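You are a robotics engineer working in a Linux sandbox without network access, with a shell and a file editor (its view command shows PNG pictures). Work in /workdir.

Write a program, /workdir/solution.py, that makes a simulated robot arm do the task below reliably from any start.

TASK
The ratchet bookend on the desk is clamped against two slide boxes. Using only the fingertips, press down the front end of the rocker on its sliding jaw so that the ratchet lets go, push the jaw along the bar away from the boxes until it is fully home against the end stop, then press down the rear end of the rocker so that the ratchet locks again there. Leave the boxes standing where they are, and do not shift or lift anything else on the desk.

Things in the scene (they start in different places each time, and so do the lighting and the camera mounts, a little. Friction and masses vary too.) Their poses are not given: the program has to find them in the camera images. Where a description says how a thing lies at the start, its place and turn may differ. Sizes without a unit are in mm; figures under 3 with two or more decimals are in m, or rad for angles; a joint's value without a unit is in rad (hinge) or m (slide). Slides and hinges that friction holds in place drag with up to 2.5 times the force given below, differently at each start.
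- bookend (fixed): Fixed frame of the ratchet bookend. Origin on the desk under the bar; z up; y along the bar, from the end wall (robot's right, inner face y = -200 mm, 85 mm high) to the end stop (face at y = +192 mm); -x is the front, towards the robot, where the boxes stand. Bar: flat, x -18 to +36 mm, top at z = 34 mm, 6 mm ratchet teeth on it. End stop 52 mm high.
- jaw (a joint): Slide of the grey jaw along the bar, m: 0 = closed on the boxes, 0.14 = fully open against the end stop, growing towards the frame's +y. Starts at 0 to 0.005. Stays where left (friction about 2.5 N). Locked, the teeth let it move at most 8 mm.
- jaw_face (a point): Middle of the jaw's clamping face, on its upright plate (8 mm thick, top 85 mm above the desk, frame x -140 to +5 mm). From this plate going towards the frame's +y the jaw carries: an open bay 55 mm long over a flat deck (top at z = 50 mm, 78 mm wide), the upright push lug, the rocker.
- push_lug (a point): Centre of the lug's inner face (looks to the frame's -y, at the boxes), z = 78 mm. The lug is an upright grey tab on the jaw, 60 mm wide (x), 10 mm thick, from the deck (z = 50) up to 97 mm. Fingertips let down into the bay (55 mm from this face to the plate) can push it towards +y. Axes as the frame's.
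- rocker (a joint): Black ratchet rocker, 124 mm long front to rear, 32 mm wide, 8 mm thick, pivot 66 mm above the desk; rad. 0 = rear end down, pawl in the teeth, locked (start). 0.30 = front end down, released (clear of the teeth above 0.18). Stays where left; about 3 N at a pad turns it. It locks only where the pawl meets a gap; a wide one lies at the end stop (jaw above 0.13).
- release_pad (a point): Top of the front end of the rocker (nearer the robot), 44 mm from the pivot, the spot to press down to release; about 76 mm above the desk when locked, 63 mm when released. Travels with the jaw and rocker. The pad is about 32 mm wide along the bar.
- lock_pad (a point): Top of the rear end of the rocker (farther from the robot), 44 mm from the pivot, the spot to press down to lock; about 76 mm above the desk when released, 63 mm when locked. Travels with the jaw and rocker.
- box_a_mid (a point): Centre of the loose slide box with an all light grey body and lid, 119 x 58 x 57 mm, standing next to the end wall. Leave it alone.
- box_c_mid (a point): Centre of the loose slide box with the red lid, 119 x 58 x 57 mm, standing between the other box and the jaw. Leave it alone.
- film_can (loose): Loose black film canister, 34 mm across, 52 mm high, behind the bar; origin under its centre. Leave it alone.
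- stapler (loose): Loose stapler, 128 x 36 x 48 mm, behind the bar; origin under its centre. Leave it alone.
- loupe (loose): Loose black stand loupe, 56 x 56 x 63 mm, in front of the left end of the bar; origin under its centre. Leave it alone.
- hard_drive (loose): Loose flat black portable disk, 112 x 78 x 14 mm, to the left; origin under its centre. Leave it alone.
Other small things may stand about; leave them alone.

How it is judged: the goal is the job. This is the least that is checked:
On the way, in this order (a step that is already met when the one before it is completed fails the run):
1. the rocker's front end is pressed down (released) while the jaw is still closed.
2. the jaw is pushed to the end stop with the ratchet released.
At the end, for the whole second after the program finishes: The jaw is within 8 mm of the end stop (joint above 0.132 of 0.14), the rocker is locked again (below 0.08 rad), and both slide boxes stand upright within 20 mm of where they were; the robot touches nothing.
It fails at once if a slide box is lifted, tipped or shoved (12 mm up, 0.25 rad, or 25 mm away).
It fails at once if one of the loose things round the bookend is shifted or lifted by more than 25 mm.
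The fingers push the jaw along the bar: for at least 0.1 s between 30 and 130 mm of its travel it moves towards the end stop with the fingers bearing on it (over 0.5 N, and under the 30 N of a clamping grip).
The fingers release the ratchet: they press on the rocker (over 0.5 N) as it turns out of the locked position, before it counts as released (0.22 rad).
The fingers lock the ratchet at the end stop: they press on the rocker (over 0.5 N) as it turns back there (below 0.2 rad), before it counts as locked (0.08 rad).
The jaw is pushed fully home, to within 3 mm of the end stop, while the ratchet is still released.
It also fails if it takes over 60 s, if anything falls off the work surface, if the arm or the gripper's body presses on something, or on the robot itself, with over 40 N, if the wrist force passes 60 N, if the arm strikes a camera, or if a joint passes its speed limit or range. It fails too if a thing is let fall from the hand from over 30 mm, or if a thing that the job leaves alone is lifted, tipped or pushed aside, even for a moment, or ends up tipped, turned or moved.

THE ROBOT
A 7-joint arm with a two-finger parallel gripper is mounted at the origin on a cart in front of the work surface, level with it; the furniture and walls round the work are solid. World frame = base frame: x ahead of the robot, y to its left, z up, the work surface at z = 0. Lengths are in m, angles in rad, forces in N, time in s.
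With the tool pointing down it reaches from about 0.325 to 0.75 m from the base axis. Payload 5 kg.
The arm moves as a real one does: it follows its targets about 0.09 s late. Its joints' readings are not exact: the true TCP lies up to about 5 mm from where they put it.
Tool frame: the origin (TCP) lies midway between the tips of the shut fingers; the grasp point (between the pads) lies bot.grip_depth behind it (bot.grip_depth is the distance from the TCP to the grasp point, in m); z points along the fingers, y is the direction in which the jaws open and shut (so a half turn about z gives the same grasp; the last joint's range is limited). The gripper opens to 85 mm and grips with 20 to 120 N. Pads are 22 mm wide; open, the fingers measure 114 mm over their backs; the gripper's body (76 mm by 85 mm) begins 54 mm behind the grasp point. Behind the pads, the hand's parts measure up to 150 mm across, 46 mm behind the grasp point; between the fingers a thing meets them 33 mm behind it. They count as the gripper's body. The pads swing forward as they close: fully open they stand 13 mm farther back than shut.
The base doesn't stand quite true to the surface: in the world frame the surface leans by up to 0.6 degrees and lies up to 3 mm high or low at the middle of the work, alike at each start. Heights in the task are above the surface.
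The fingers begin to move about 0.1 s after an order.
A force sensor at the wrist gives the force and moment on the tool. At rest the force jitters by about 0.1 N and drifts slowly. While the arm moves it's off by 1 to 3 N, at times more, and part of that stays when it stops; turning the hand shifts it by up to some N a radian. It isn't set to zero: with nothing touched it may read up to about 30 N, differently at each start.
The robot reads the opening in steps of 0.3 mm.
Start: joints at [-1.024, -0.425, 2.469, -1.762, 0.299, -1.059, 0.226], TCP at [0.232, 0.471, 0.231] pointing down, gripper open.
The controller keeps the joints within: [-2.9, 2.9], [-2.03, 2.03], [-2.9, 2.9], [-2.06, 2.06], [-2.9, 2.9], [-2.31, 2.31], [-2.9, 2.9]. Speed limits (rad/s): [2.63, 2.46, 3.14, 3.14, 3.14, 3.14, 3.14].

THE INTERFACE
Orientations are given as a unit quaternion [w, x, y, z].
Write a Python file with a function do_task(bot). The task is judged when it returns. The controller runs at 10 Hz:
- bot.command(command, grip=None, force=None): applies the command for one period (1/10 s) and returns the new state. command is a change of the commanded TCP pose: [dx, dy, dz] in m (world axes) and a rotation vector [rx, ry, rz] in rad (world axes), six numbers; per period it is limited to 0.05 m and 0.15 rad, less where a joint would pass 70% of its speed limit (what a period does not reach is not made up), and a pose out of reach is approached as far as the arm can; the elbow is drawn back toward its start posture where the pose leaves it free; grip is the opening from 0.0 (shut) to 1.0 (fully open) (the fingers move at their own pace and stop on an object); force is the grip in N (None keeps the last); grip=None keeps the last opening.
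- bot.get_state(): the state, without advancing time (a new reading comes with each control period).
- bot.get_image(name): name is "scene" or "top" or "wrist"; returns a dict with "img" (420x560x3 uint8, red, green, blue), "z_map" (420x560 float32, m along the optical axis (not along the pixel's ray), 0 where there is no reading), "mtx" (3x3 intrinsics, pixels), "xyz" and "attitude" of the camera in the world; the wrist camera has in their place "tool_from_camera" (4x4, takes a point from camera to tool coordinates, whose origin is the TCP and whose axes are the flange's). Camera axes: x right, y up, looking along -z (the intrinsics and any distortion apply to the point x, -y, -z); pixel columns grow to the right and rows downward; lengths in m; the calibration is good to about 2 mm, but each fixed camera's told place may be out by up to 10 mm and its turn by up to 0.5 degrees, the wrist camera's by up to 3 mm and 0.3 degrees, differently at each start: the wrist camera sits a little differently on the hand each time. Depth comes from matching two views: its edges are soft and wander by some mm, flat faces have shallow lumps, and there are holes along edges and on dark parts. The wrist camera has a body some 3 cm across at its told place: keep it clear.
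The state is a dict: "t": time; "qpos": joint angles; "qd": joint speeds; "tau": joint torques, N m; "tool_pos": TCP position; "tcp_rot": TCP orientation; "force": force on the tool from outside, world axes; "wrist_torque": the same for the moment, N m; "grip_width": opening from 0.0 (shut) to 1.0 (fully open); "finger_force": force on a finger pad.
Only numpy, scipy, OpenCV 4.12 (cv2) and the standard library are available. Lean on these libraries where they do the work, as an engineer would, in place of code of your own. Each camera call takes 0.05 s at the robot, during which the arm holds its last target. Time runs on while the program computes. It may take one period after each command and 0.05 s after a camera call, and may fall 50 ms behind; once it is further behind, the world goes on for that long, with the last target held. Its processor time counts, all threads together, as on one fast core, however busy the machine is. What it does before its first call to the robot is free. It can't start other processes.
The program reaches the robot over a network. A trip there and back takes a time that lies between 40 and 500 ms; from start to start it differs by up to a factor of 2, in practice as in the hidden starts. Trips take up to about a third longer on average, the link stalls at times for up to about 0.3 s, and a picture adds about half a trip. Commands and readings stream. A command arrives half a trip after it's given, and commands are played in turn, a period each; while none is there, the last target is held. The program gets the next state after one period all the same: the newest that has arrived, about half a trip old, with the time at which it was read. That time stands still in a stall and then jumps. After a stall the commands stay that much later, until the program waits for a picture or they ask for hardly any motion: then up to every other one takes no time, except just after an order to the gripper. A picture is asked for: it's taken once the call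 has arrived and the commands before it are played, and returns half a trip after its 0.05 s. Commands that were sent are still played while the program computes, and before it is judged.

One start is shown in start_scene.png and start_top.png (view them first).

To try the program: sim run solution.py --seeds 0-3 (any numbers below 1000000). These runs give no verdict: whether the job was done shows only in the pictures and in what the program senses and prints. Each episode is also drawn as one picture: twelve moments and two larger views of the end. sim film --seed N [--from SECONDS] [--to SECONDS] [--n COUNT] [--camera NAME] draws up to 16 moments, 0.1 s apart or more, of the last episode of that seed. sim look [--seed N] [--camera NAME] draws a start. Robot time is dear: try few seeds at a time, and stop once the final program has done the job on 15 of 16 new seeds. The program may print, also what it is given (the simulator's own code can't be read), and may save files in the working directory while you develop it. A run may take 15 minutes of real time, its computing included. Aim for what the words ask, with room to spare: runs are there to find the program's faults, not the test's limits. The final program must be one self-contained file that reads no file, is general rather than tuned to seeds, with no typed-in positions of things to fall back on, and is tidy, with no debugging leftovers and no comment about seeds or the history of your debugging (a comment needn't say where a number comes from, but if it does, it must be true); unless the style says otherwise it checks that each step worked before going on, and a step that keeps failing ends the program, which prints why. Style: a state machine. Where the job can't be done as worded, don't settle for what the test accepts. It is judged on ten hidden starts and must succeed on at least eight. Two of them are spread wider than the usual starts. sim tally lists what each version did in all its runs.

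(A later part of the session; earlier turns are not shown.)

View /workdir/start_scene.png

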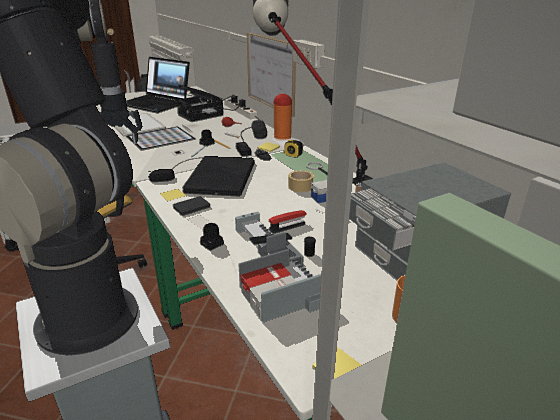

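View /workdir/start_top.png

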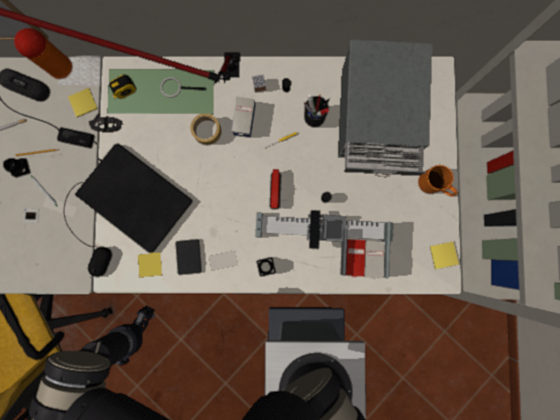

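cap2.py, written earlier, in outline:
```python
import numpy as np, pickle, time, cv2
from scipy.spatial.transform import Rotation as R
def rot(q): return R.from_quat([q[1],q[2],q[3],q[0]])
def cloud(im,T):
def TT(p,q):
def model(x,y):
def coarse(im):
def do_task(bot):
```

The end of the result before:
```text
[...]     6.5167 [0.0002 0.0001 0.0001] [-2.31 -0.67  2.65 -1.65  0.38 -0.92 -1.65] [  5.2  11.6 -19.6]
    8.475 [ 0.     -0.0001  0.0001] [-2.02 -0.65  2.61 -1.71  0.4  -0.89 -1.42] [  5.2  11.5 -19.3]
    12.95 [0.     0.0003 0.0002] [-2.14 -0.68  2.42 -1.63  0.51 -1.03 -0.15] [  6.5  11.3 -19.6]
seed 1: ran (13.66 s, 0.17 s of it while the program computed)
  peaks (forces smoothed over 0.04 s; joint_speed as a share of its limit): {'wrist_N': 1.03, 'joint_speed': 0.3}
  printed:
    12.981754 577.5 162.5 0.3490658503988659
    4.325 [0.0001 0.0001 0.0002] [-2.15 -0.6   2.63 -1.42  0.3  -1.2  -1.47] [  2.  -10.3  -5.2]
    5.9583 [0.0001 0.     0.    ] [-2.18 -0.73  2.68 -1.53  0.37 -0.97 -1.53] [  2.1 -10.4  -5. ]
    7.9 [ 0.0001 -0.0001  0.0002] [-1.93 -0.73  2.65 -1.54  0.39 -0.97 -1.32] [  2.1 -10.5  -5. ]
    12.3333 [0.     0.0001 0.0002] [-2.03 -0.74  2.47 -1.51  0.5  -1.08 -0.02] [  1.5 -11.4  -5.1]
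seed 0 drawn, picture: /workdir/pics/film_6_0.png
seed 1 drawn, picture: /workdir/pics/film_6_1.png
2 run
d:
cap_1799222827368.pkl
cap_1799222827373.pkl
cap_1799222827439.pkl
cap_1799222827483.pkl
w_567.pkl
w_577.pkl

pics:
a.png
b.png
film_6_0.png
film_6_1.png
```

```bash
cd /workdir; cat > v2.py <<'E'
from cap2 import *
import glob
for n,f in enumerate(sorted(glob.glob('d/w_*'))):
    o=pickle.load(open(f,'rb'));rows=[]
    for im,s in o['v']:
        P=cloud(im,TT(s['tool_pos'],s['tcp_rot'])@im['tool_from_camera'])
        h=cv2.applyColorMap(np.clip((P[...,2]+.01)/.12*255,0,255).astype('u1'),cv2.COLORMAP_TURBO);h[im['z_map']==0]=255
        rows.append(np.hstack([im['img'][...,::-1],h]))
    cv2.imwrite('pics/w%d.png'%n,np.vstack(rows))
E
python3 v2.py
```

View /workdir/pics/w0.png

View /workdir/pics/film_6_0.png

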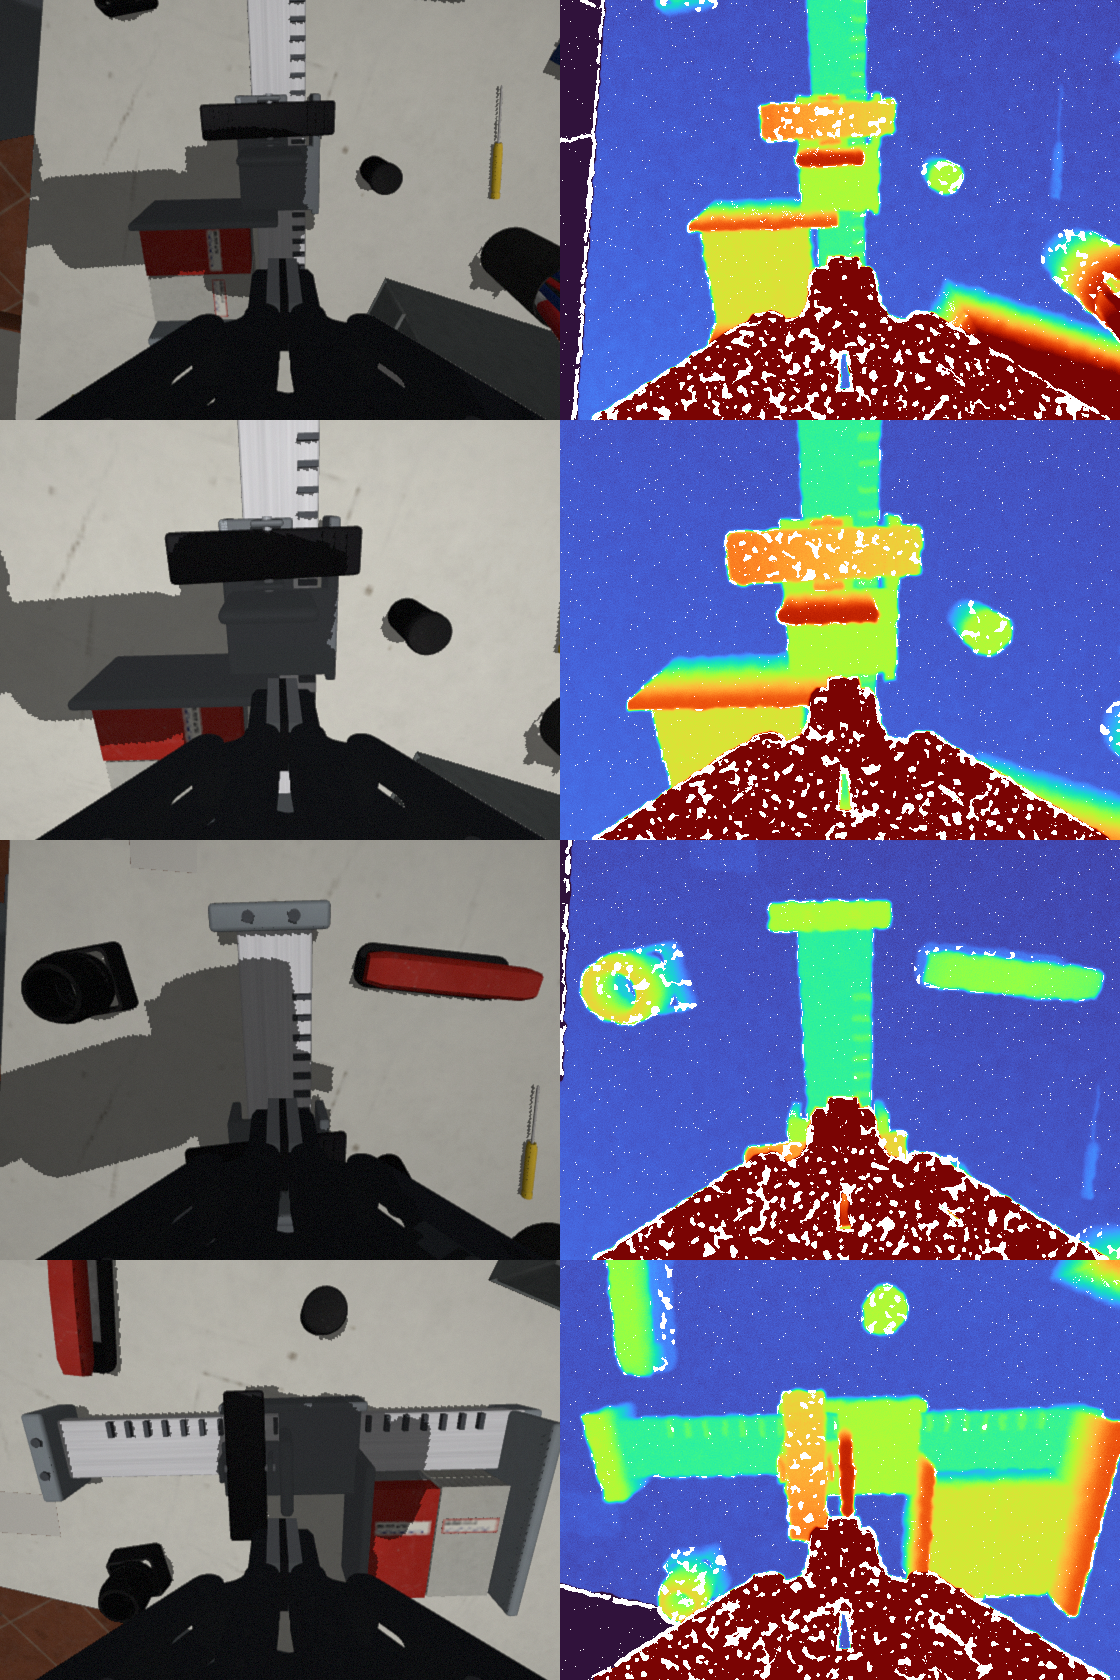

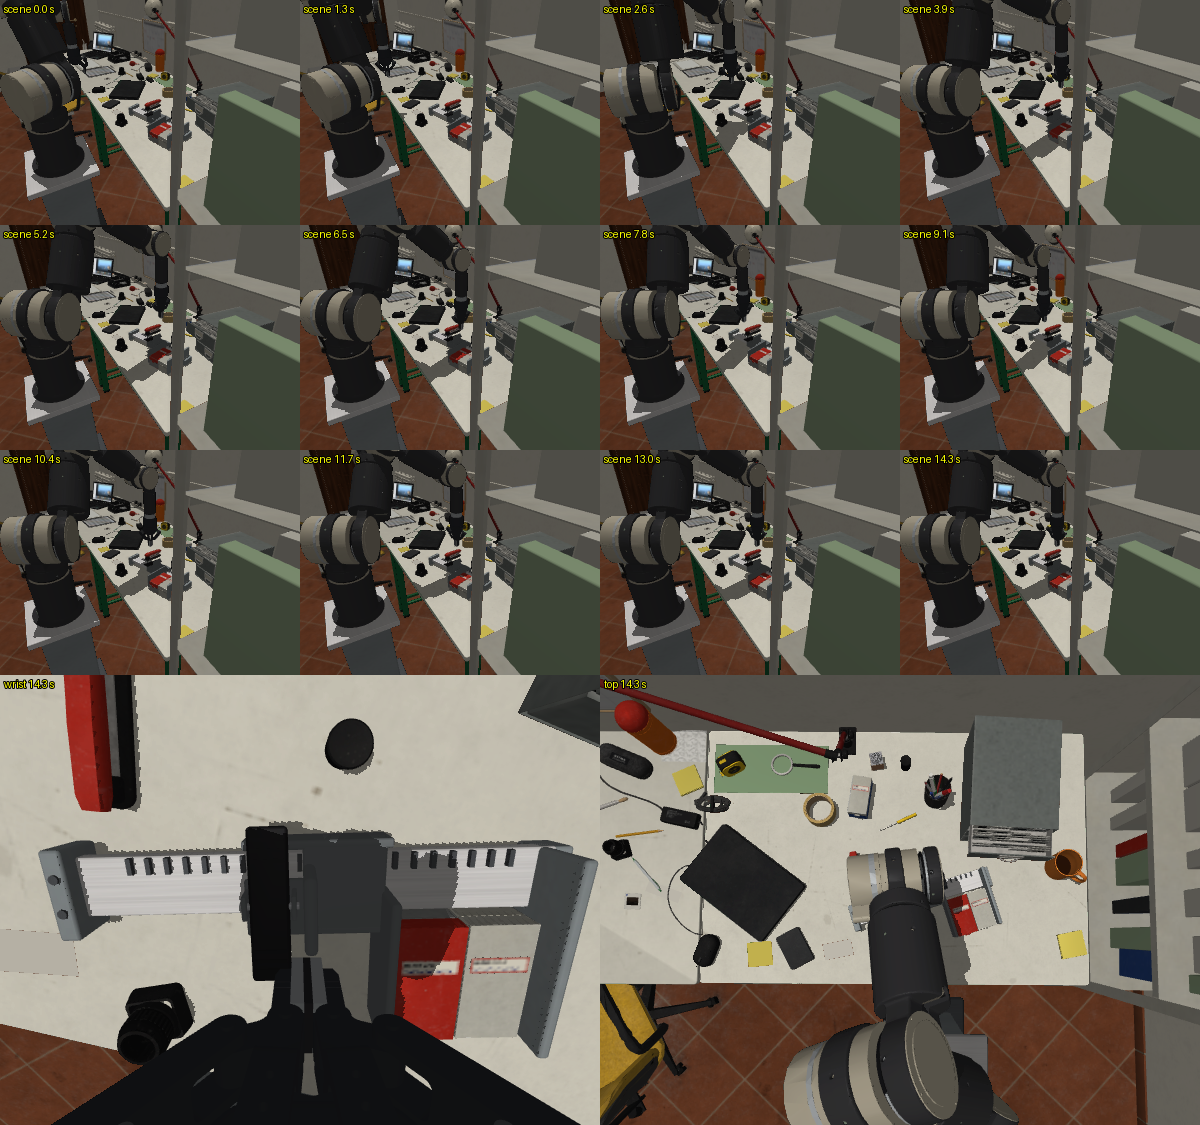

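```bash
cd /workdir; cat > v3.py <<'E'
from cap2 import *
import glob
from scipy.optimize import least_squares
for n,f in enumerate(sorted(glob.glob('d/w_*'))):
    o=pickle.load(open(f,'rb'));rows=[];x,y,a=o['c']
    for im,s in o['v']:
        T=TT(s['tool_pos'],s['tcp_rot'])@im['tool_from_camera']
        ok=im['z_map']>0
        P=cloud(im,T)[ok]*1000
        Pt=cloud(im,im['tool_from_camera'])[ok]*1000
        tip=Pt[(abs(Pt[:,1])<6)&(abs(Pt[:,0])<25)&(Pt[:,2]>-25)&(Pt[:,2]<15)]
        P=R.from_euler('z',-a).apply(P-[x,y,0])
        m=abs(P[:,2])<12
        for t in (6,3,2):
            A=np.c_[P[:,:2],np.ones(len(P))];c=np.linalg.lstsq(A[m],P[m,2],rcond=None)[0];m=abs(P[:,2]-A@c)<t
        P[:,2]-=A@c
        def med(a,b,c,d):
            q=P[(P[:,0]>a)&(P[:,0]<b)&(P[:,1]>c)&(P[:,1]<d)&(P[:,2]<110),2];return np.median(q).round(1) if len(q) else None
        print('plane',c.round(4),'bar',med(-8,10,70,170),'deck',med(-10,20,-60,-40),'box',med(-120,-40,-180,-110),'tip',np.percentile(tip[:,0],[50,90]).round(1),np.percentile(tip[:,2],98).round(1))
        P=P[P[:,2]<110];P=P[np.argsort(P[:,2])]
        H=np.full((270,480),-20.);i=(100-P[:,0]).astype(int);j=(240-P[:,1]).astype(int);k=(i>=0)&(i<270)&(j>=0)&(j<480)
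        H[i[k],j[k]]=P[k,2]
        h=cv2.applyColorMap(np.clip((H+10)/120*255,0,255).astype('u1'),cv2.COLORMAP_TURBO);h=cv2.resize(h,None,fx=2,fy=2,interpolation=0)
        for yy in range(-220,240,20): cv2.line(h,((240-yy)*2,0),((240-yy)*2,540),(128,128,128));cv2.putText(h,str(yy),((240-yy)*2-12,10),0,.33,(255,255,255))
        for xx in range(-160,100,20): cv2.line(h,(0,(100-xx)*2),(960,(100-xx)*2),(128,128,128));cv2.putText(h,str(xx),(0,(100-xx)*2),0,.33,(255,255,255))
        rows.append(h)
    cv2.imwrite('pics/o%d.png'%n,np.vstack([np.hstack(rows[:2]),np.hstack(rows[2:])]))
E
python3 v3.py
```

View /workdir/pics/o0.png

View /workdir/pics/o1.png

```text
plane [-0.0031 -0.009   1.8148] bar 33.9 deck 49.8 box 57.0 tip [10.8 11.4] -0.1
plane [-0.003  -0.0087  2.1057] bar 34.0 deck 49.9 box 57.1 tip [10.8 11.4] -1.7
plane [-0.0036 -0.0086  1.9424] bar 34.0 deck 57.8 box None tip [10.7 11.3] 2.6
plane [-0.     -0.0026  1.8634] bar 33.9 deck 50.0 box 57.0 tip [10.7 11.6] 8.2
plane [-6.0000e-04 -9.8000e-03  1.0568e+00] bar 34.0 deck 50.3 box 57.0 tip [11.1 11.7] 2.5
plane [-5.0000e-04 -9.7000e-03  1.2502e+00] bar 34.0 deck 50.2 box 57.2 tip [11.2 11.7] 0.1
plane [-1.2000e-03 -9.6000e-03  1.2165e+00] bar 33.9 deck None box None tip [11.1 11.8] 3.2
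plane [-1.0000e-03 -6.4000e-03  1.0809e+00] bar 33.9 deck 49.7 box 57.1 tip [11.2 11.8] 3.0
```

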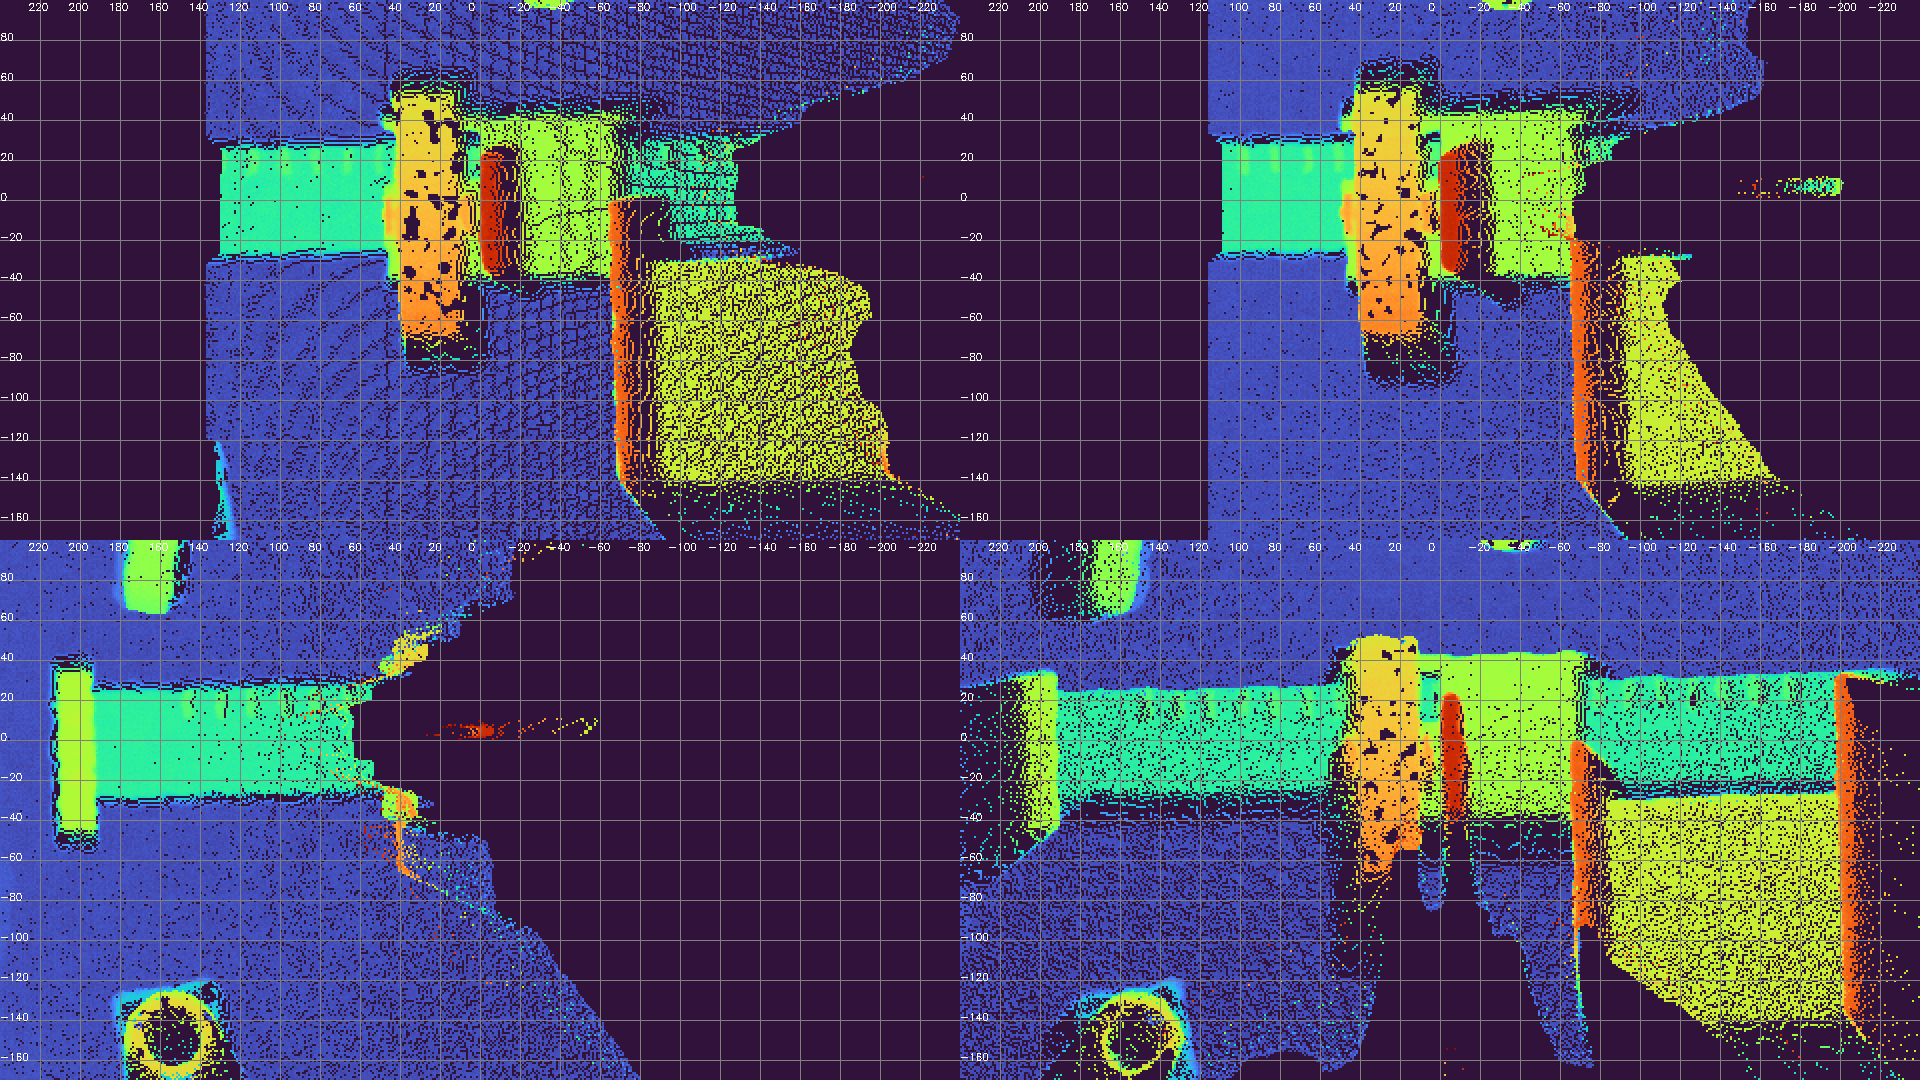

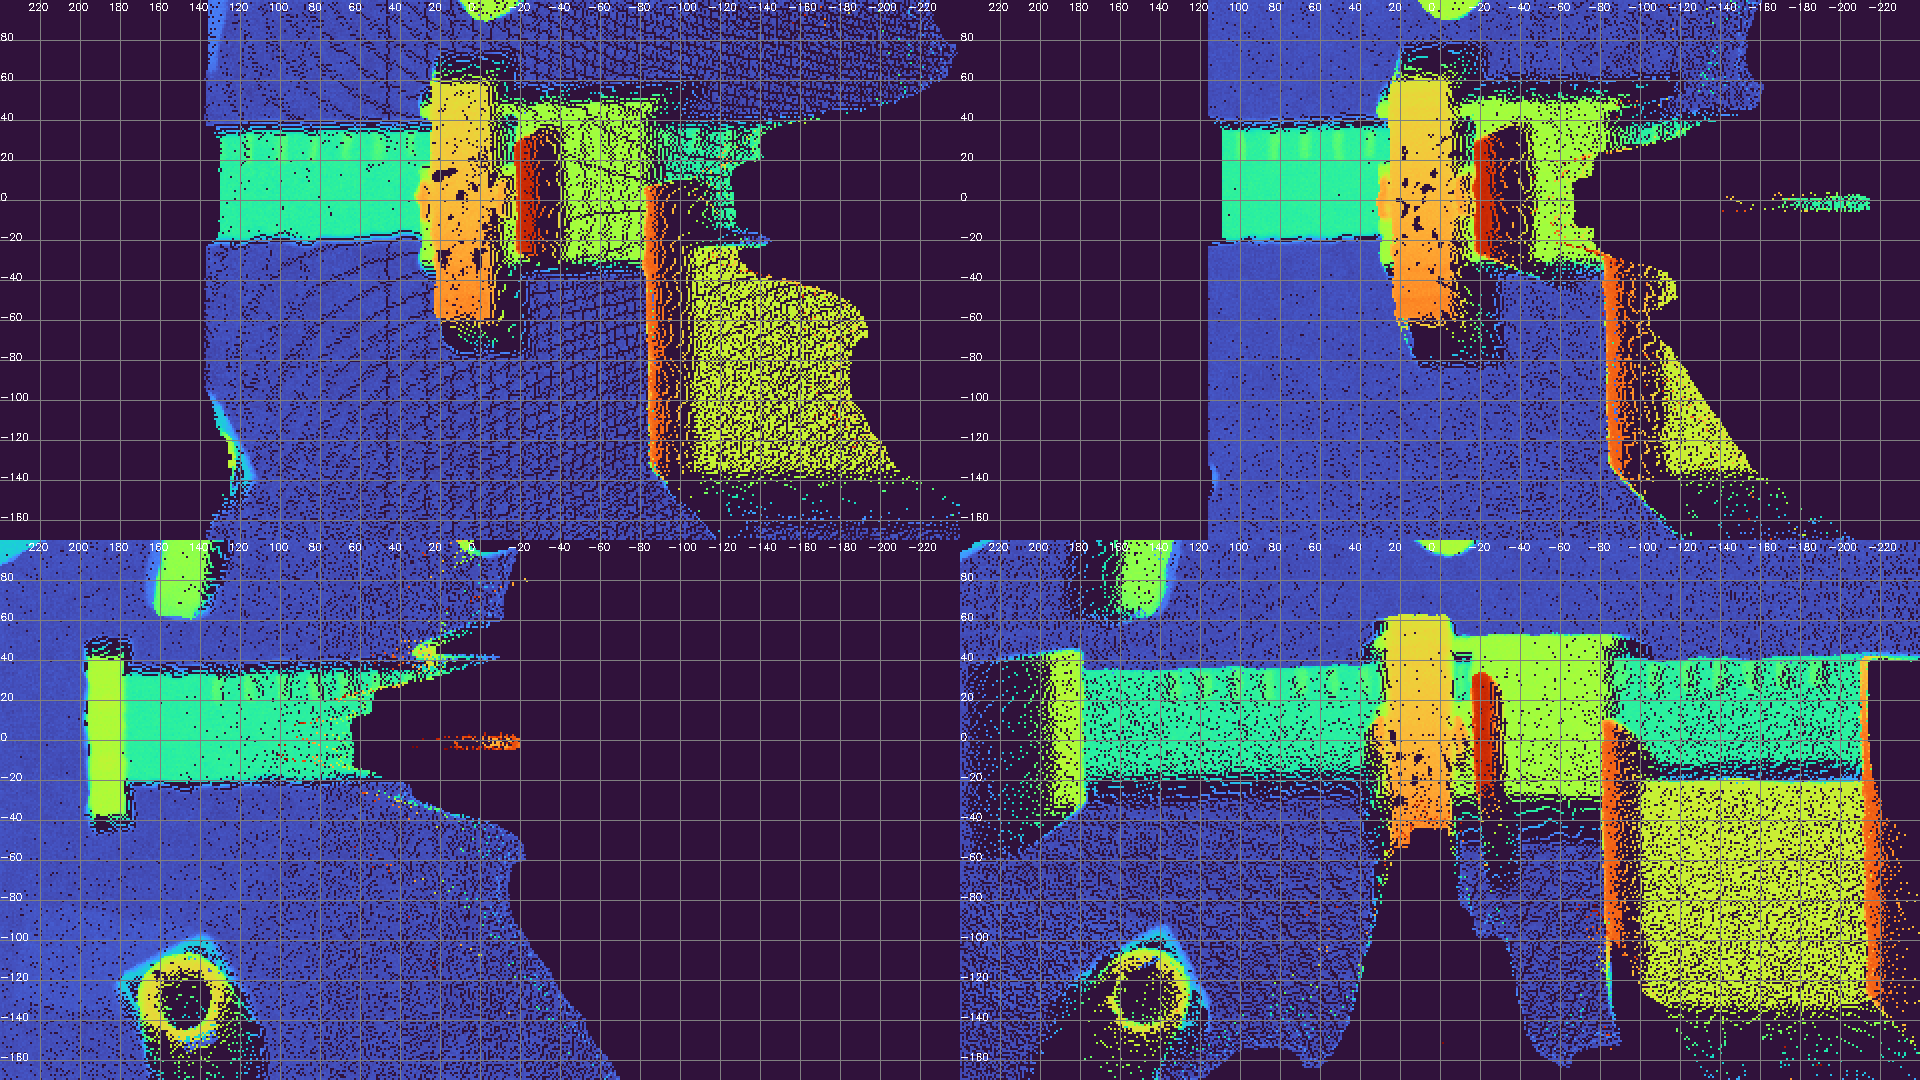

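```bash
cd /workdir; cat > solution.py <<'E'
"""Open the ratchet bookend: release the rocker, push the jaw home, lock the rocker.

The top camera finds the bookend roughly and the wrist camera measures it. The shut
fingertips do all three actions, each one up to a hard stop felt by the force sensor.
After each action the wrist camera checks the jaw and the rocker, and what it sees
decides the next state.

Lengths are in mm, angles in rad, forces in N. Points are in the bookend's frame
unless they are called world points.
"""
from dataclasses import dataclass
from enum import Enum, auto

import cv2
import numpy as np
from scipy import ndimage
from scipy.optimize import least_squares
from scipy.spatial.transform import Rotation
from scipy.stats import binned_statistic_2d

# The bookend's shape.
BAR_MID_X, BAR_WIDTH, BAR_TOP = 9.0, 54.0, 34.0
STOP_MID_Y, STOP_TOP = 201.0, 52.0
LUG_TOP, LUG_THICKNESS, LUG_WIDTH = 97.0, 10.0, 60.0
LUG_CLOSED_Y, JAW_TRAVEL = -8.0, 140.0   # middle of the lug with the jaw closed
LUG_HOME_Y = LUG_CLOSED_Y + JAW_TRAVEL
BAY_LENGTH = 55.0
LUG_TO_ROCKER = 29.5
ROCKER_LEVEL, ROCKER_TOP = 0.15, 70.0    # joint angle and top height when it lies level
PAD_REACH, PAD_UP, PAD_DOWN = 44.0, 76.0, 63.0
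OUTLINE = (                              # blocks seen from above: x0, x1, y0, y1, top
    (-18, 36, -200, 192, 35),            # bar
    (-140, 40, -210, -200, 85),          # end wall
    (-139, -20, -200, -76, 57),          # slide boxes
    (-140, 5, -76, -68, 85),             # jaw plate
    (-30, 48, -68, 48, 50),              # deck
    (-30, 30, -13, -3, 97),              # lug
    (-62, 62, 6, 38, 70),                # rocker
    (-40, 40, 192, 210, 52),             # end stop
)

# The hand points down and opens across the bar, its camera on the end stop's side.
HAND_IN_FRAME = Rotation.from_euler("xz", [np.pi, np.pi / 2])
FINGER_HALF_WIDTH = 11.0
TRANSIT_Z, LOOK_Z, CLEAR_Z, PUSH_Z = 230.0, 145.0, 115.0, 72.0
LOOK_BEHIND_LUG = 20.0
PRESS_SHIFT = 2.0                        # press a little off centre, away from the lug

# Motion and force.
PERIOD = 0.1
FAST, CAREFUL, PUSHING, PRESSING = 250.0, 70.0, 55.0, 25.0   # mean speeds, mm/s
TURN_RATE = 0.5                          # mean, rad/s
CREEP_STEP, CREEP_LEAD = 0.5, 1.5
CREEP_FROM, CREEP_PAST = 4.0, 8.0        # before and beyond an expected hard stop
STOP_FORCE, BUMP_FORCE = 13.0, 20.0

# Checks.
RELEASED_ABOVE, LOCKED_BELOW = 0.25, 0.05
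HOME_WITHIN, STAYED_WITHIN = 2.5, 5.0
MAX_TRIES = 3
LAST_START = 52.0                        # s; no action begins later than this


class StepFailed(Exception):
    """A step did not work; the state machine may try it again."""


class State(Enum):
    LOCATE = auto()
    SURVEY = auto()
    INSPECT = auto()
    RELEASE = auto()
    PUSH = auto()
    LOCK = auto()
    DONE = auto()


@dataclass
class Pose:
    rot: Rotation
    pos: np.ndarray

    @classmethod
    def from_robot(cls, metres, wxyz):
        return cls(Rotation.from_quat(np.roll(wxyz, -1)), 1000.0 * np.asarray(metres))

    def to_world(self, points):
        return self.rot.apply(points) + self.pos

    def to_local(self, points):
        return self.rot.inv().apply(points - self.pos)

    def moved(self, shift, turn):
        """This pose shifted and turned along and about its own axes."""
        return Pose(self.rot * Rotation.from_rotvec(turn), self.to_world(shift))


# ---------------------------------------------------------------------------- vision

def camera_points(image):
    """The valid depth readings as points in the camera's axes."""
    rows, cols = np.nonzero(image["z_map"] > 0)
    depth = 1000.0 * image["z_map"][rows, cols]
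    (fx, _, cx), (_, fy, cy), _ = image["mtx"]
    return np.column_stack([(cols - cx) / fx * depth, (cy - rows) / fy * depth, -depth])


def crop(points, x, y, z):
    low, high = np.transpose([x, y, z])
    return points[np.all((points > low) & (points < high), axis=1)]


def fit_desk(points, band):
    """Coefficients of z = a x + b y + c for the desk, which lies within band of z = 0."""
    near = points[np.abs(points[:, 2]) < band]
    if len(near) < 2000:
        raise StepFailed("the desk is not in view")
    near = near[::len(near) // 2000]
    design = np.column_stack([near[:, :2], np.ones(len(near))])
    return least_squares(lambda c: design @ c - near[:, 2], [0, 0, np.median(near[:, 2])],
                         jac=lambda c: design.copy(), loss="cauchy", f_scale=band / 15,
                         x_scale="jac").x


def outline_heights(x, y):
    heights = np.zeros(x.shape, np.float32)
    for x0, x1, y0, y1, top in OUTLINE:
        heights[(x >= x0) & (x <= x1) & (y >= y0) & (y <= y1)] = top
    return heights


def find_bookend(image):
    """Rough pose of the bookend: its outline matched to the top camera's height map."""
    cell, half = 5.0, 55
    edges = np.arange(50.0, 1051.0, cell), np.arange(-600.0, 701.0, cell)
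    points = Pose.from_robot(image["xyz"], image["attitude"]).to_world(camera_points(image))
    a, b, c = fit_desk(crop(points, (300, 800), (-400, 500), (-50, 50)), band=45.0)
    above = np.clip(points[:, 2] - points[:, :2] @ (a, b) - c, 0, 110)
    heights = binned_statistic_2d(points[:, 0], points[:, 1], above, bins=edges).statistic
    nearest = ndimage.distance_transform_edt(np.isnan(heights), return_distances=False,
                                             return_indices=True)
    heights = heights[tuple(nearest)].astype(np.float32)

    gx, gy = (np.indices((2 * half + 1,) * 2) - half) * cell
    matches = []
    for yaw in np.radians(np.arange(-70, 71, 2)):
        cos, sin = np.cos(yaw), np.sin(yaw)
        model = outline_heights(cos * gx + sin * gy, cos * gy - sin * gx)
        mask = cv2.dilate((model > 0).astype(np.float32), np.ones((9, 9)))
        cost = cv2.matchTemplate(heights, cv2.GaussianBlur(model, (3, 3), 1), cv2.TM_SQDIFF,
                                 mask=mask)
        least, _, (col, row), _ = cv2.minMaxLoc(cost)
        matches.append((np.sqrt(least / mask.sum()), row + half, col + half, yaw))
    misfit, row, col, yaw = min(matches)
    if misfit > 20.0:
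        raise StepFailed(f"nothing on the desk matches the bookend (misfit {misfit:.0f} mm)")
    origin = np.array([edges[0][row] + cell / 2, edges[1][col] + cell / 2, 0.0])
    return Pose(Rotation.from_euler("z", yaw), origin)


def top_face(points, name, height, x, y):
    """Middle and size (x, y) of the largest patch at a given height inside a window."""
    xy = crop(points, x, y, (height - 3, height + 3))[:, :2]
    if len(xy) < 100:
        raise StepFailed(f"the {name} is not in view")
    cells = tuple(((xy - xy.min(axis=0)) // 2).astype(int).T)
    filled = np.zeros([index.max() + 1 for index in cells], bool)
    filled[cells] = True
    patch = ndimage.label(filled)[0][cells]
    low, high = np.percentile(xy[patch == np.bincount(patch).argmax()], [2, 98], axis=0)
    return (low + high) / 2, high - low


def refine_frame(frame, world_points):
    """Seat the frame on the desk, line it up with the bar and fix it by the end stop."""
    a, b, c = fit_desk(frame.to_local(world_points), band=15.0)
    frame = frame.moved([0, 0, c], [b, -a, 0])

    points = frame.to_local(world_points)
    (_, stop_y), (stop_width, _) = top_face(points, "end stop", STOP_TOP, (-65, 65), (165, 245))
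    if not 60 < stop_width < 100:
        raise StepFailed("the end stop does not look right")
    middles = []
    for y in np.arange(stop_y - 125, stop_y - 20, 5.0):
        strip = crop(points, (-50, 65), (y - 2.5, y + 2.5), (BAR_TOP - 3, BAR_TOP + 8))
        if len(strip) > 50:
            front, rear = np.percentile(strip[:, 0], [2, 98])
            if abs(rear - front - BAR_WIDTH) < 6:
                middles.append((y, (front + rear) / 2))
    if len(middles) < 10:
        raise StepFailed("too little of the bar is in view")
    slope, offset = np.polyfit(*np.transpose(middles), 1)
    frame = frame.moved([offset + slope * stop_y, stop_y, 0], [0, 0, -np.arctan(slope)])
    return frame.moved([-BAR_MID_X, -STOP_MID_Y, 0], [0, 0, 0])


def measure_jaw(points):
    """The middle of the lug (x, y) and the rocker's joint angle."""
    lug, size = top_face(points, "lug", LUG_TOP, (-45, 45), (LUG_CLOSED_Y - 25, LUG_HOME_Y + 25))
    if np.any(np.abs(size - (LUG_WIDTH, LUG_THICKNESS)) > 9):
        raise StepFailed("the lug does not look right")
    rocker = crop(points - (lug[0], lug[1] + LUG_TO_ROCKER, ROCKER_TOP),
                  (-54, 54), (-11, 11), (-14, 14))
    if len(rocker) < 150 or rocker[:, 0].std() < 15:
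        raise StepFailed("too little of the rocker is in view")
    x, z = rocker[:, 0], rocker[:, 2]
    slope, _ = least_squares(lambda c: c[0] * x + c[1] - z, [0, 0], loss="soft_l1").x
    return lug, ROCKER_LEVEL + np.arctan(slope)


# ---------------------------------------------------------------------------- motion

class Arm:
    """Moves the shut hand through world points and watches the wrist force."""

    def __init__(self, bot):
        self.bot = bot
        self.state = bot.get_state()
        self._rest_here()

    @property
    def pose(self):
        return Pose.from_robot(self.state["tool_pos"], self.state["tcp_rot"])

    @property
    def force(self):
        return self.state["force"] - self.force_zero

    def _rest_here(self):
        """At rest in free air: take the pose as the target and the force as zero."""
        self.target = self.pose
        self.force_zero = np.array(self.state["force"])

    def _step(self, shift=(0, 0, 0), turn=(0, 0, 0)):
        self.state = self.bot.command(np.r_[np.divide(shift, 1000.0), turn], grip=0.0, force=60)
        self.target = Pose(Rotation.from_rotvec(turn) * self.target.rot, self.target.pos + shift)

    def move(self, point, speed, rot=None, force_limit=BUMP_FORCE):
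        """Glide to a point in a straight line; a force above the limit fails the step."""
        shift = point - self.target.pos
        turn = np.zeros(3) if rot is None else (rot * self.target.rot.inv()).as_rotvec()
        duration = max(np.linalg.norm(shift) / speed, np.linalg.norm(turn) / TURN_RATE)
        steps = int(duration / PERIOD) + 3
        for share in np.diff(-np.cos(np.linspace(0, np.pi, steps + 1)) / 2):
            self._step(shift * share, turn * share)
            if np.linalg.norm(self.force) > force_limit:
                felt = np.linalg.norm(self.force)
                self._step(self.pose.pos - self.target.pos + 2.0 * self.force / felt)
                raise StepFailed(f"the hand met something with {felt:.0f} N")

    def creep(self, direction, distance):
        """Creep on until a hard stop is felt; False if there is none within distance.

        The target never leads the last reported position by more than CREEP_LEAD,
        which bounds the force however late the readings come.
        """
        end = self.target.pos @ direction + distance
        deadline = self.state["t"] + 8.0
        felt = 0
        while self.state["t"] < deadline and self.pose.pos @ direction < end:
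            felt = felt + 1 if -self.force @ direction > STOP_FORCE else 0
            if felt == 2:
                return True
            room = CREEP_LEAD - (self.target.pos - self.pose.pos) @ direction
            self._step(direction * (0.0 if felt else np.clip(room, 0.0, CREEP_STEP)))
        return False

    def look(self):
        """Come to rest and return what the wrist camera sees, as world points."""
        for _ in range(3):
            self._step()
        image = self.bot.get_image("wrist")
        self.state = self.bot.get_state()
        for _ in range(10):
            if np.linalg.norm(self.pose.pos - self.target.pos) < 0.7:
                break
            self._step()
        self._rest_here()
        mount = image["tool_from_camera"]
        return self.pose.to_world(camera_points(image) @ mount[:3, :3].T + 1000.0 * mount[:3, 3])


# --------------------------------------------------------------------- state machine

class Job:
    """One method per state; each returns the next state or raises StepFailed."""

    def __init__(self, bot):
        self.bot = bot
        self.arm = Arm(bot)
        self.frame = None
        self.lug = np.array([0.0, LUG_CLOSED_Y])
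        self.pushed_home = False

    def go(self, point, speed, **options):
        self.arm.move(self.frame.to_world(point), speed, self.frame.rot * HAND_IN_FRAME, **options)

    def hand(self):
        return self.frame.to_local(self.arm.target.pos)

    def rise(self):
        """Lift the fingertips straight up until they are clear of the bookend."""
        x, y, z = self.hand()
        if z < CLEAR_Z - 1:
            self.go([x, y, CLEAR_Z], FAST / 2, force_limit=np.inf)

    def drive_to_stop(self, expected, direction, speed):
        """Move along a frame direction into the hard stop expected at a point."""
        direction = np.array(direction, float)
        self.go(expected - CREEP_FROM * direction, speed)
        return self.arm.creep(self.frame.rot.apply(direction), CREEP_FROM + CREEP_PAST)

    def press(self, side):
        """Press the rocker's front (side -1) or rear (side +1) end all the way down."""
        x, y = self.lug + (side * PAD_REACH, LUG_TO_ROCKER + PRESS_SHIFT)
        self.go([x, y, CLEAR_Z], FAST / 2)
        self.go([x, y, PAD_UP + 7], CAREFUL)
        if not self.drive_to_stop([x, y, PAD_DOWN + 1], [0, 0, -1], PRESSING):
            raise StepFailed("the rocker's stop was not felt")
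        return State.INSPECT

    def locate(self):
        self.frame = find_bookend(self.bot.get_image("top"))
        return State.SURVEY

    def survey(self):
        y = LUG_HOME_Y - LOOK_BEHIND_LUG
        self.go([0, y, TRANSIT_Z], FAST)
        self.go([0, y, LOOK_Z], FAST / 2)
        self.frame = refine_frame(self.frame, self.arm.look())
        return State.INSPECT

    def inspect(self):
        self.rise()
        self.go([0, self.lug[1] - LOOK_BEHIND_LUG, LOOK_Z], FAST * 0.6)
        self.lug, angle = measure_jaw(self.frame.to_local(self.arm.look()))
        gap = LUG_HOME_Y - self.lug[1]
        print(f"{self.arm.state['t']:4.1f} s: jaw {gap:.1f} mm from home, rocker {angle:.3f} rad")
        released = angle > RELEASED_ABOVE
        if self.pushed_home and gap < (HOME_WITHIN if released else STAYED_WITHIN):
            return State.DONE if angle < LOCKED_BELOW else State.LOCK
        self.pushed_home = False
        return State.PUSH if released else State.RELEASE

    def release(self):
        return self.press(-1)

    def push(self):
        x = self.lug[0]
        face_y = self.lug[1] - LUG_THICKNESS / 2
        bay_y = face_y - BAY_LENGTH / 2
        touch_to_lug = FINGER_HALF_WIDTH + LUG_THICKNESS / 2
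        self.go([x, bay_y, CLEAR_Z], FAST / 2)
        self.go([x, bay_y, PUSH_Z], CAREFUL)
        try:
            self.go([x, face_y - FINGER_HALF_WIDTH, PUSH_Z], PRESSING)
            self.pushed_home = self.drive_to_stop([x, LUG_HOME_Y - touch_to_lug, PUSH_Z],
                                                  [0, 1, 0], PUSHING)
        finally:
            y = self.hand()[1]
            self.lug[1] = max(self.lug[1], y + touch_to_lug)
            self.go([x, y - 8, PUSH_Z], CAREFUL, force_limit=np.inf)
        if not self.pushed_home:
            raise StepFailed("the end stop was not felt")
        return State.INSPECT

    def lock(self):
        return self.press(+1)

    def run(self):
        steps = {  # state: what it does, and where to go on from if that fails
            State.LOCATE: (self.locate, State.LOCATE),
            State.SURVEY: (self.survey, State.SURVEY),
            State.INSPECT: (self.inspect, State.INSPECT),
            State.RELEASE: (self.release, State.INSPECT),
            State.PUSH: (self.push, State.INSPECT),
            State.LOCK: (self.lock, State.INSPECT),
        }
        tries = dict.fromkeys(steps, 0)
        state, trouble = State.LOCATE, ""
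        while state is not State.DONE:
            if tries[state] == MAX_TRIES:
                return f"Gave up: {state.name} failed {MAX_TRIES} times: {trouble}."
            if state is not State.INSPECT and self.arm.state["t"] > LAST_START:
                return f"Gave up: no time left for {state.name}."
            step, fallback = steps[state]
            tries[state] += 1
            try:
                following = step()
            except StepFailed as failure:
                print(f"{state.name} failed: {failure}")
                following, trouble = fallback, str(failure)
            else:
                if state is State.INSPECT:
                    tries[state] = 0
                else:
                    trouble = "the camera shows that it did not do its job"
            state = following
        return "Done: the jaw is at the end stop and the ratchet is locked."


def do_task(bot):
    print(Job(bot).run())
E
cat > rec_tail.py <<'E'

import pickle as _p
class _Rec:
    def __init__(s,b): s.b=b; s.log=[]; s.ims=[]; s.cmd=b.get_state()['tool_pos'].copy()
    def get_state(s): return s.b.get_state()
    def command(s,c,**k):
        st=s.b.command(c,**k); s.cmd=s.cmd+c[:3]; s.log.append((s.cmd,st)); return st
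    def get_image(s,n):
        im=s.b.get_image(n); s.ims.append((n,im,s.b.get_state())); return im
def do_task(bot):
    r=_Rec(bot); j=Job(r)
    try: print(j.run())
    finally:
        nm='d/r_%d_%d.pkl'%tuple(j.frame.pos[:2]); print(nm,j.frame.rot.as_euler('xyz',degrees=True).round(1),j.lug.round(1))
        _p.dump(dict(log=r.log,ims=r.ims,R=j.frame.rot.as_matrix(),p=j.frame.pos),open(nm,'wb'))
E
cat > t.py <<'E'
from solution import *
import pickle,glob,time
for f in sorted(glob.glob('d/cap_*')):
    t=time.time();p=find_bookend(pickle.load(open(f,'rb'))['top']);print(p.pos,p.rot.as_rotvec(),time.time()-t)
for f in sorted(glob.glob('d/w_*')):
    o=pickle.load(open(f,'rb'));fr=find_bookend(o['top'])
    W=[Pose.from_robot(s['tool_pos'],s['tcp_rot']).to_world(camera_points(im)@im['tool_from_camera'][:3,:3].T+1000*im['tool_from_camera'][:3,3]) for im,s in o['v']]
    t=time.time();fr=refine_frame(fr,W[2]);print(fr.pos,fr.rot.as_rotvec(),time.time()-t)
    for k in (0,1): print(measure_jaw(fr.to_local(W[k])),top_face(fr.to_local(W[k]),'',97,(-45,45),(-40,40))[1],time.time()-t)
E
python3 t.py
```

```text
[582.5 157.5   0. ] [0.         0.         0.34906585] 0.2806427478790283
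[577.5  32.5   0. ] [0.         0.         0.10471976] 0.29268884658813477
[557.5 -12.5   0. ] [0.         0.         0.13962634] 0.2717013359069824
[567.5  47.5   0. ] [0.         0.         0.27925268] 0.27516841888427734
[560.95694839  50.67006913   1.95290001] [-0.0090571   0.00236942  0.30384727] 0.01745438575744629
(array([ 3.52230375e-03, -5.84075851e+00]), np.float64(-0.0008744935973708234)) [52.24904748  7.18276661] 0.02660202980041504
(array([ 0.38219577, -5.57148699]), np.float64(0.0009306613256104823)) [52.88477739  7.82014529] 0.036060333251953125
[583.99966903 149.18762737   1.33534964] [-0.00965991 -0.00061158  0.37758366] 0.018993377685546875
(array([-0.51975376, -8.99769177]), np.float64(0.0018940178663077178)) [51.94836629  7.13081217] 0.02672600746154785
(array([-0.63069592, -7.82990252]), np.float64(0.0014306854258722967)) [52.67200591  6.86734236] 0.03503537178039551
```

```bash
cd /workdir; python3 - <<'E'
s=open('solution.py').read()
s=s.replace("if np.any(np.abs(size - (LUG_WIDTH, LUG_THICKNESS)) > 9):","if np.any(np.abs(size / (LUG_WIDTH, LUG_THICKNESS) - 1) > (0.3, 0.6)):")
open('solution.py','w').write(s)
E
cat solution.py rec_tail.py > dev.py; sim run dev.py --seeds 0-1
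cat > lg.py <<'E'
import pickle,sys,numpy as np
o=pickle.load(open(sys.argv[1],'rb'));R,p=o['R'],o['p'];f0=o['log'][60][1]['force']
for c,s in o['log']:
    q=(s['tool_pos']*1000-p)@R
    if q[2]<90: print('%5.2f'%s['t'],((c*1000-p)@R).round(1),q.round(1),((s['force']-f0)@R).round(1),round(s['finger_force'],1))
E
```

```text
seed 0: ran (54.1 s, 0.25 s of it while the program computed)
  peaks (forces smoothed over 0.04 s; joint_speed as a share of its limit): {'wrist_N': 30.17, 'joint_speed': 0.41}
  printed:
     5.6 s: jaw 137.6 mm from home, rocker 0.001 rad
    11.9 s: jaw 137.3 mm from home, rocker 0.305 rad
    PUSH failed: the end stop was not felt
    27.8 s: jaw 1.1 mm from home, rocker 0.305 rad
    33.6 s: jaw 2.6 mm from home, rocker 0.302 rad
    40.4 s: jaw 1.9 mm from home, rocker 0.304 rad
    LOCK failed: the rocker's stop was not felt
    52.7 s: jaw 1.2 mm from home, rocker 0.059 rad
    Gave up: no time left for LOCK.
    d/r_561_50.pkl [-0.6  0.3 17.7] [  0.9 130.8]
seed 1: ran (41.39 s, 0.28 s of it while the program computed)
  peaks (forces smoothed over 0.04 s; joint_speed as a share of its limit): {'wrist_N': 25.38, 'joint_speed': 0.39}
  printed:
     5.7 s: jaw 140.1 mm from home, rocker 0.001 rad
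    11.8 s: jaw 139.9 mm from home, rocker 0.307 rad
    PUSH failed: the end stop was not felt
    28.0 s: jaw 1.9 mm from home, rocker 0.308 rad
    33.9 s: jaw 2.0 mm from home, rocker 0.307 rad
    40.0 s: jaw 0.9 mm from home, rocker 0.000 rad
    Done: the jaw is at the end stop and the ratchet is locked.
    d/r_583_148.pkl [-0.6  0.1 21.4] [  1.8 131.1]
seed 0 drawn, picture: /workdir/pics/film_8_0.png
seed 1 drawn, picture: /workdir/pics/film_8_1.png
2 run
```

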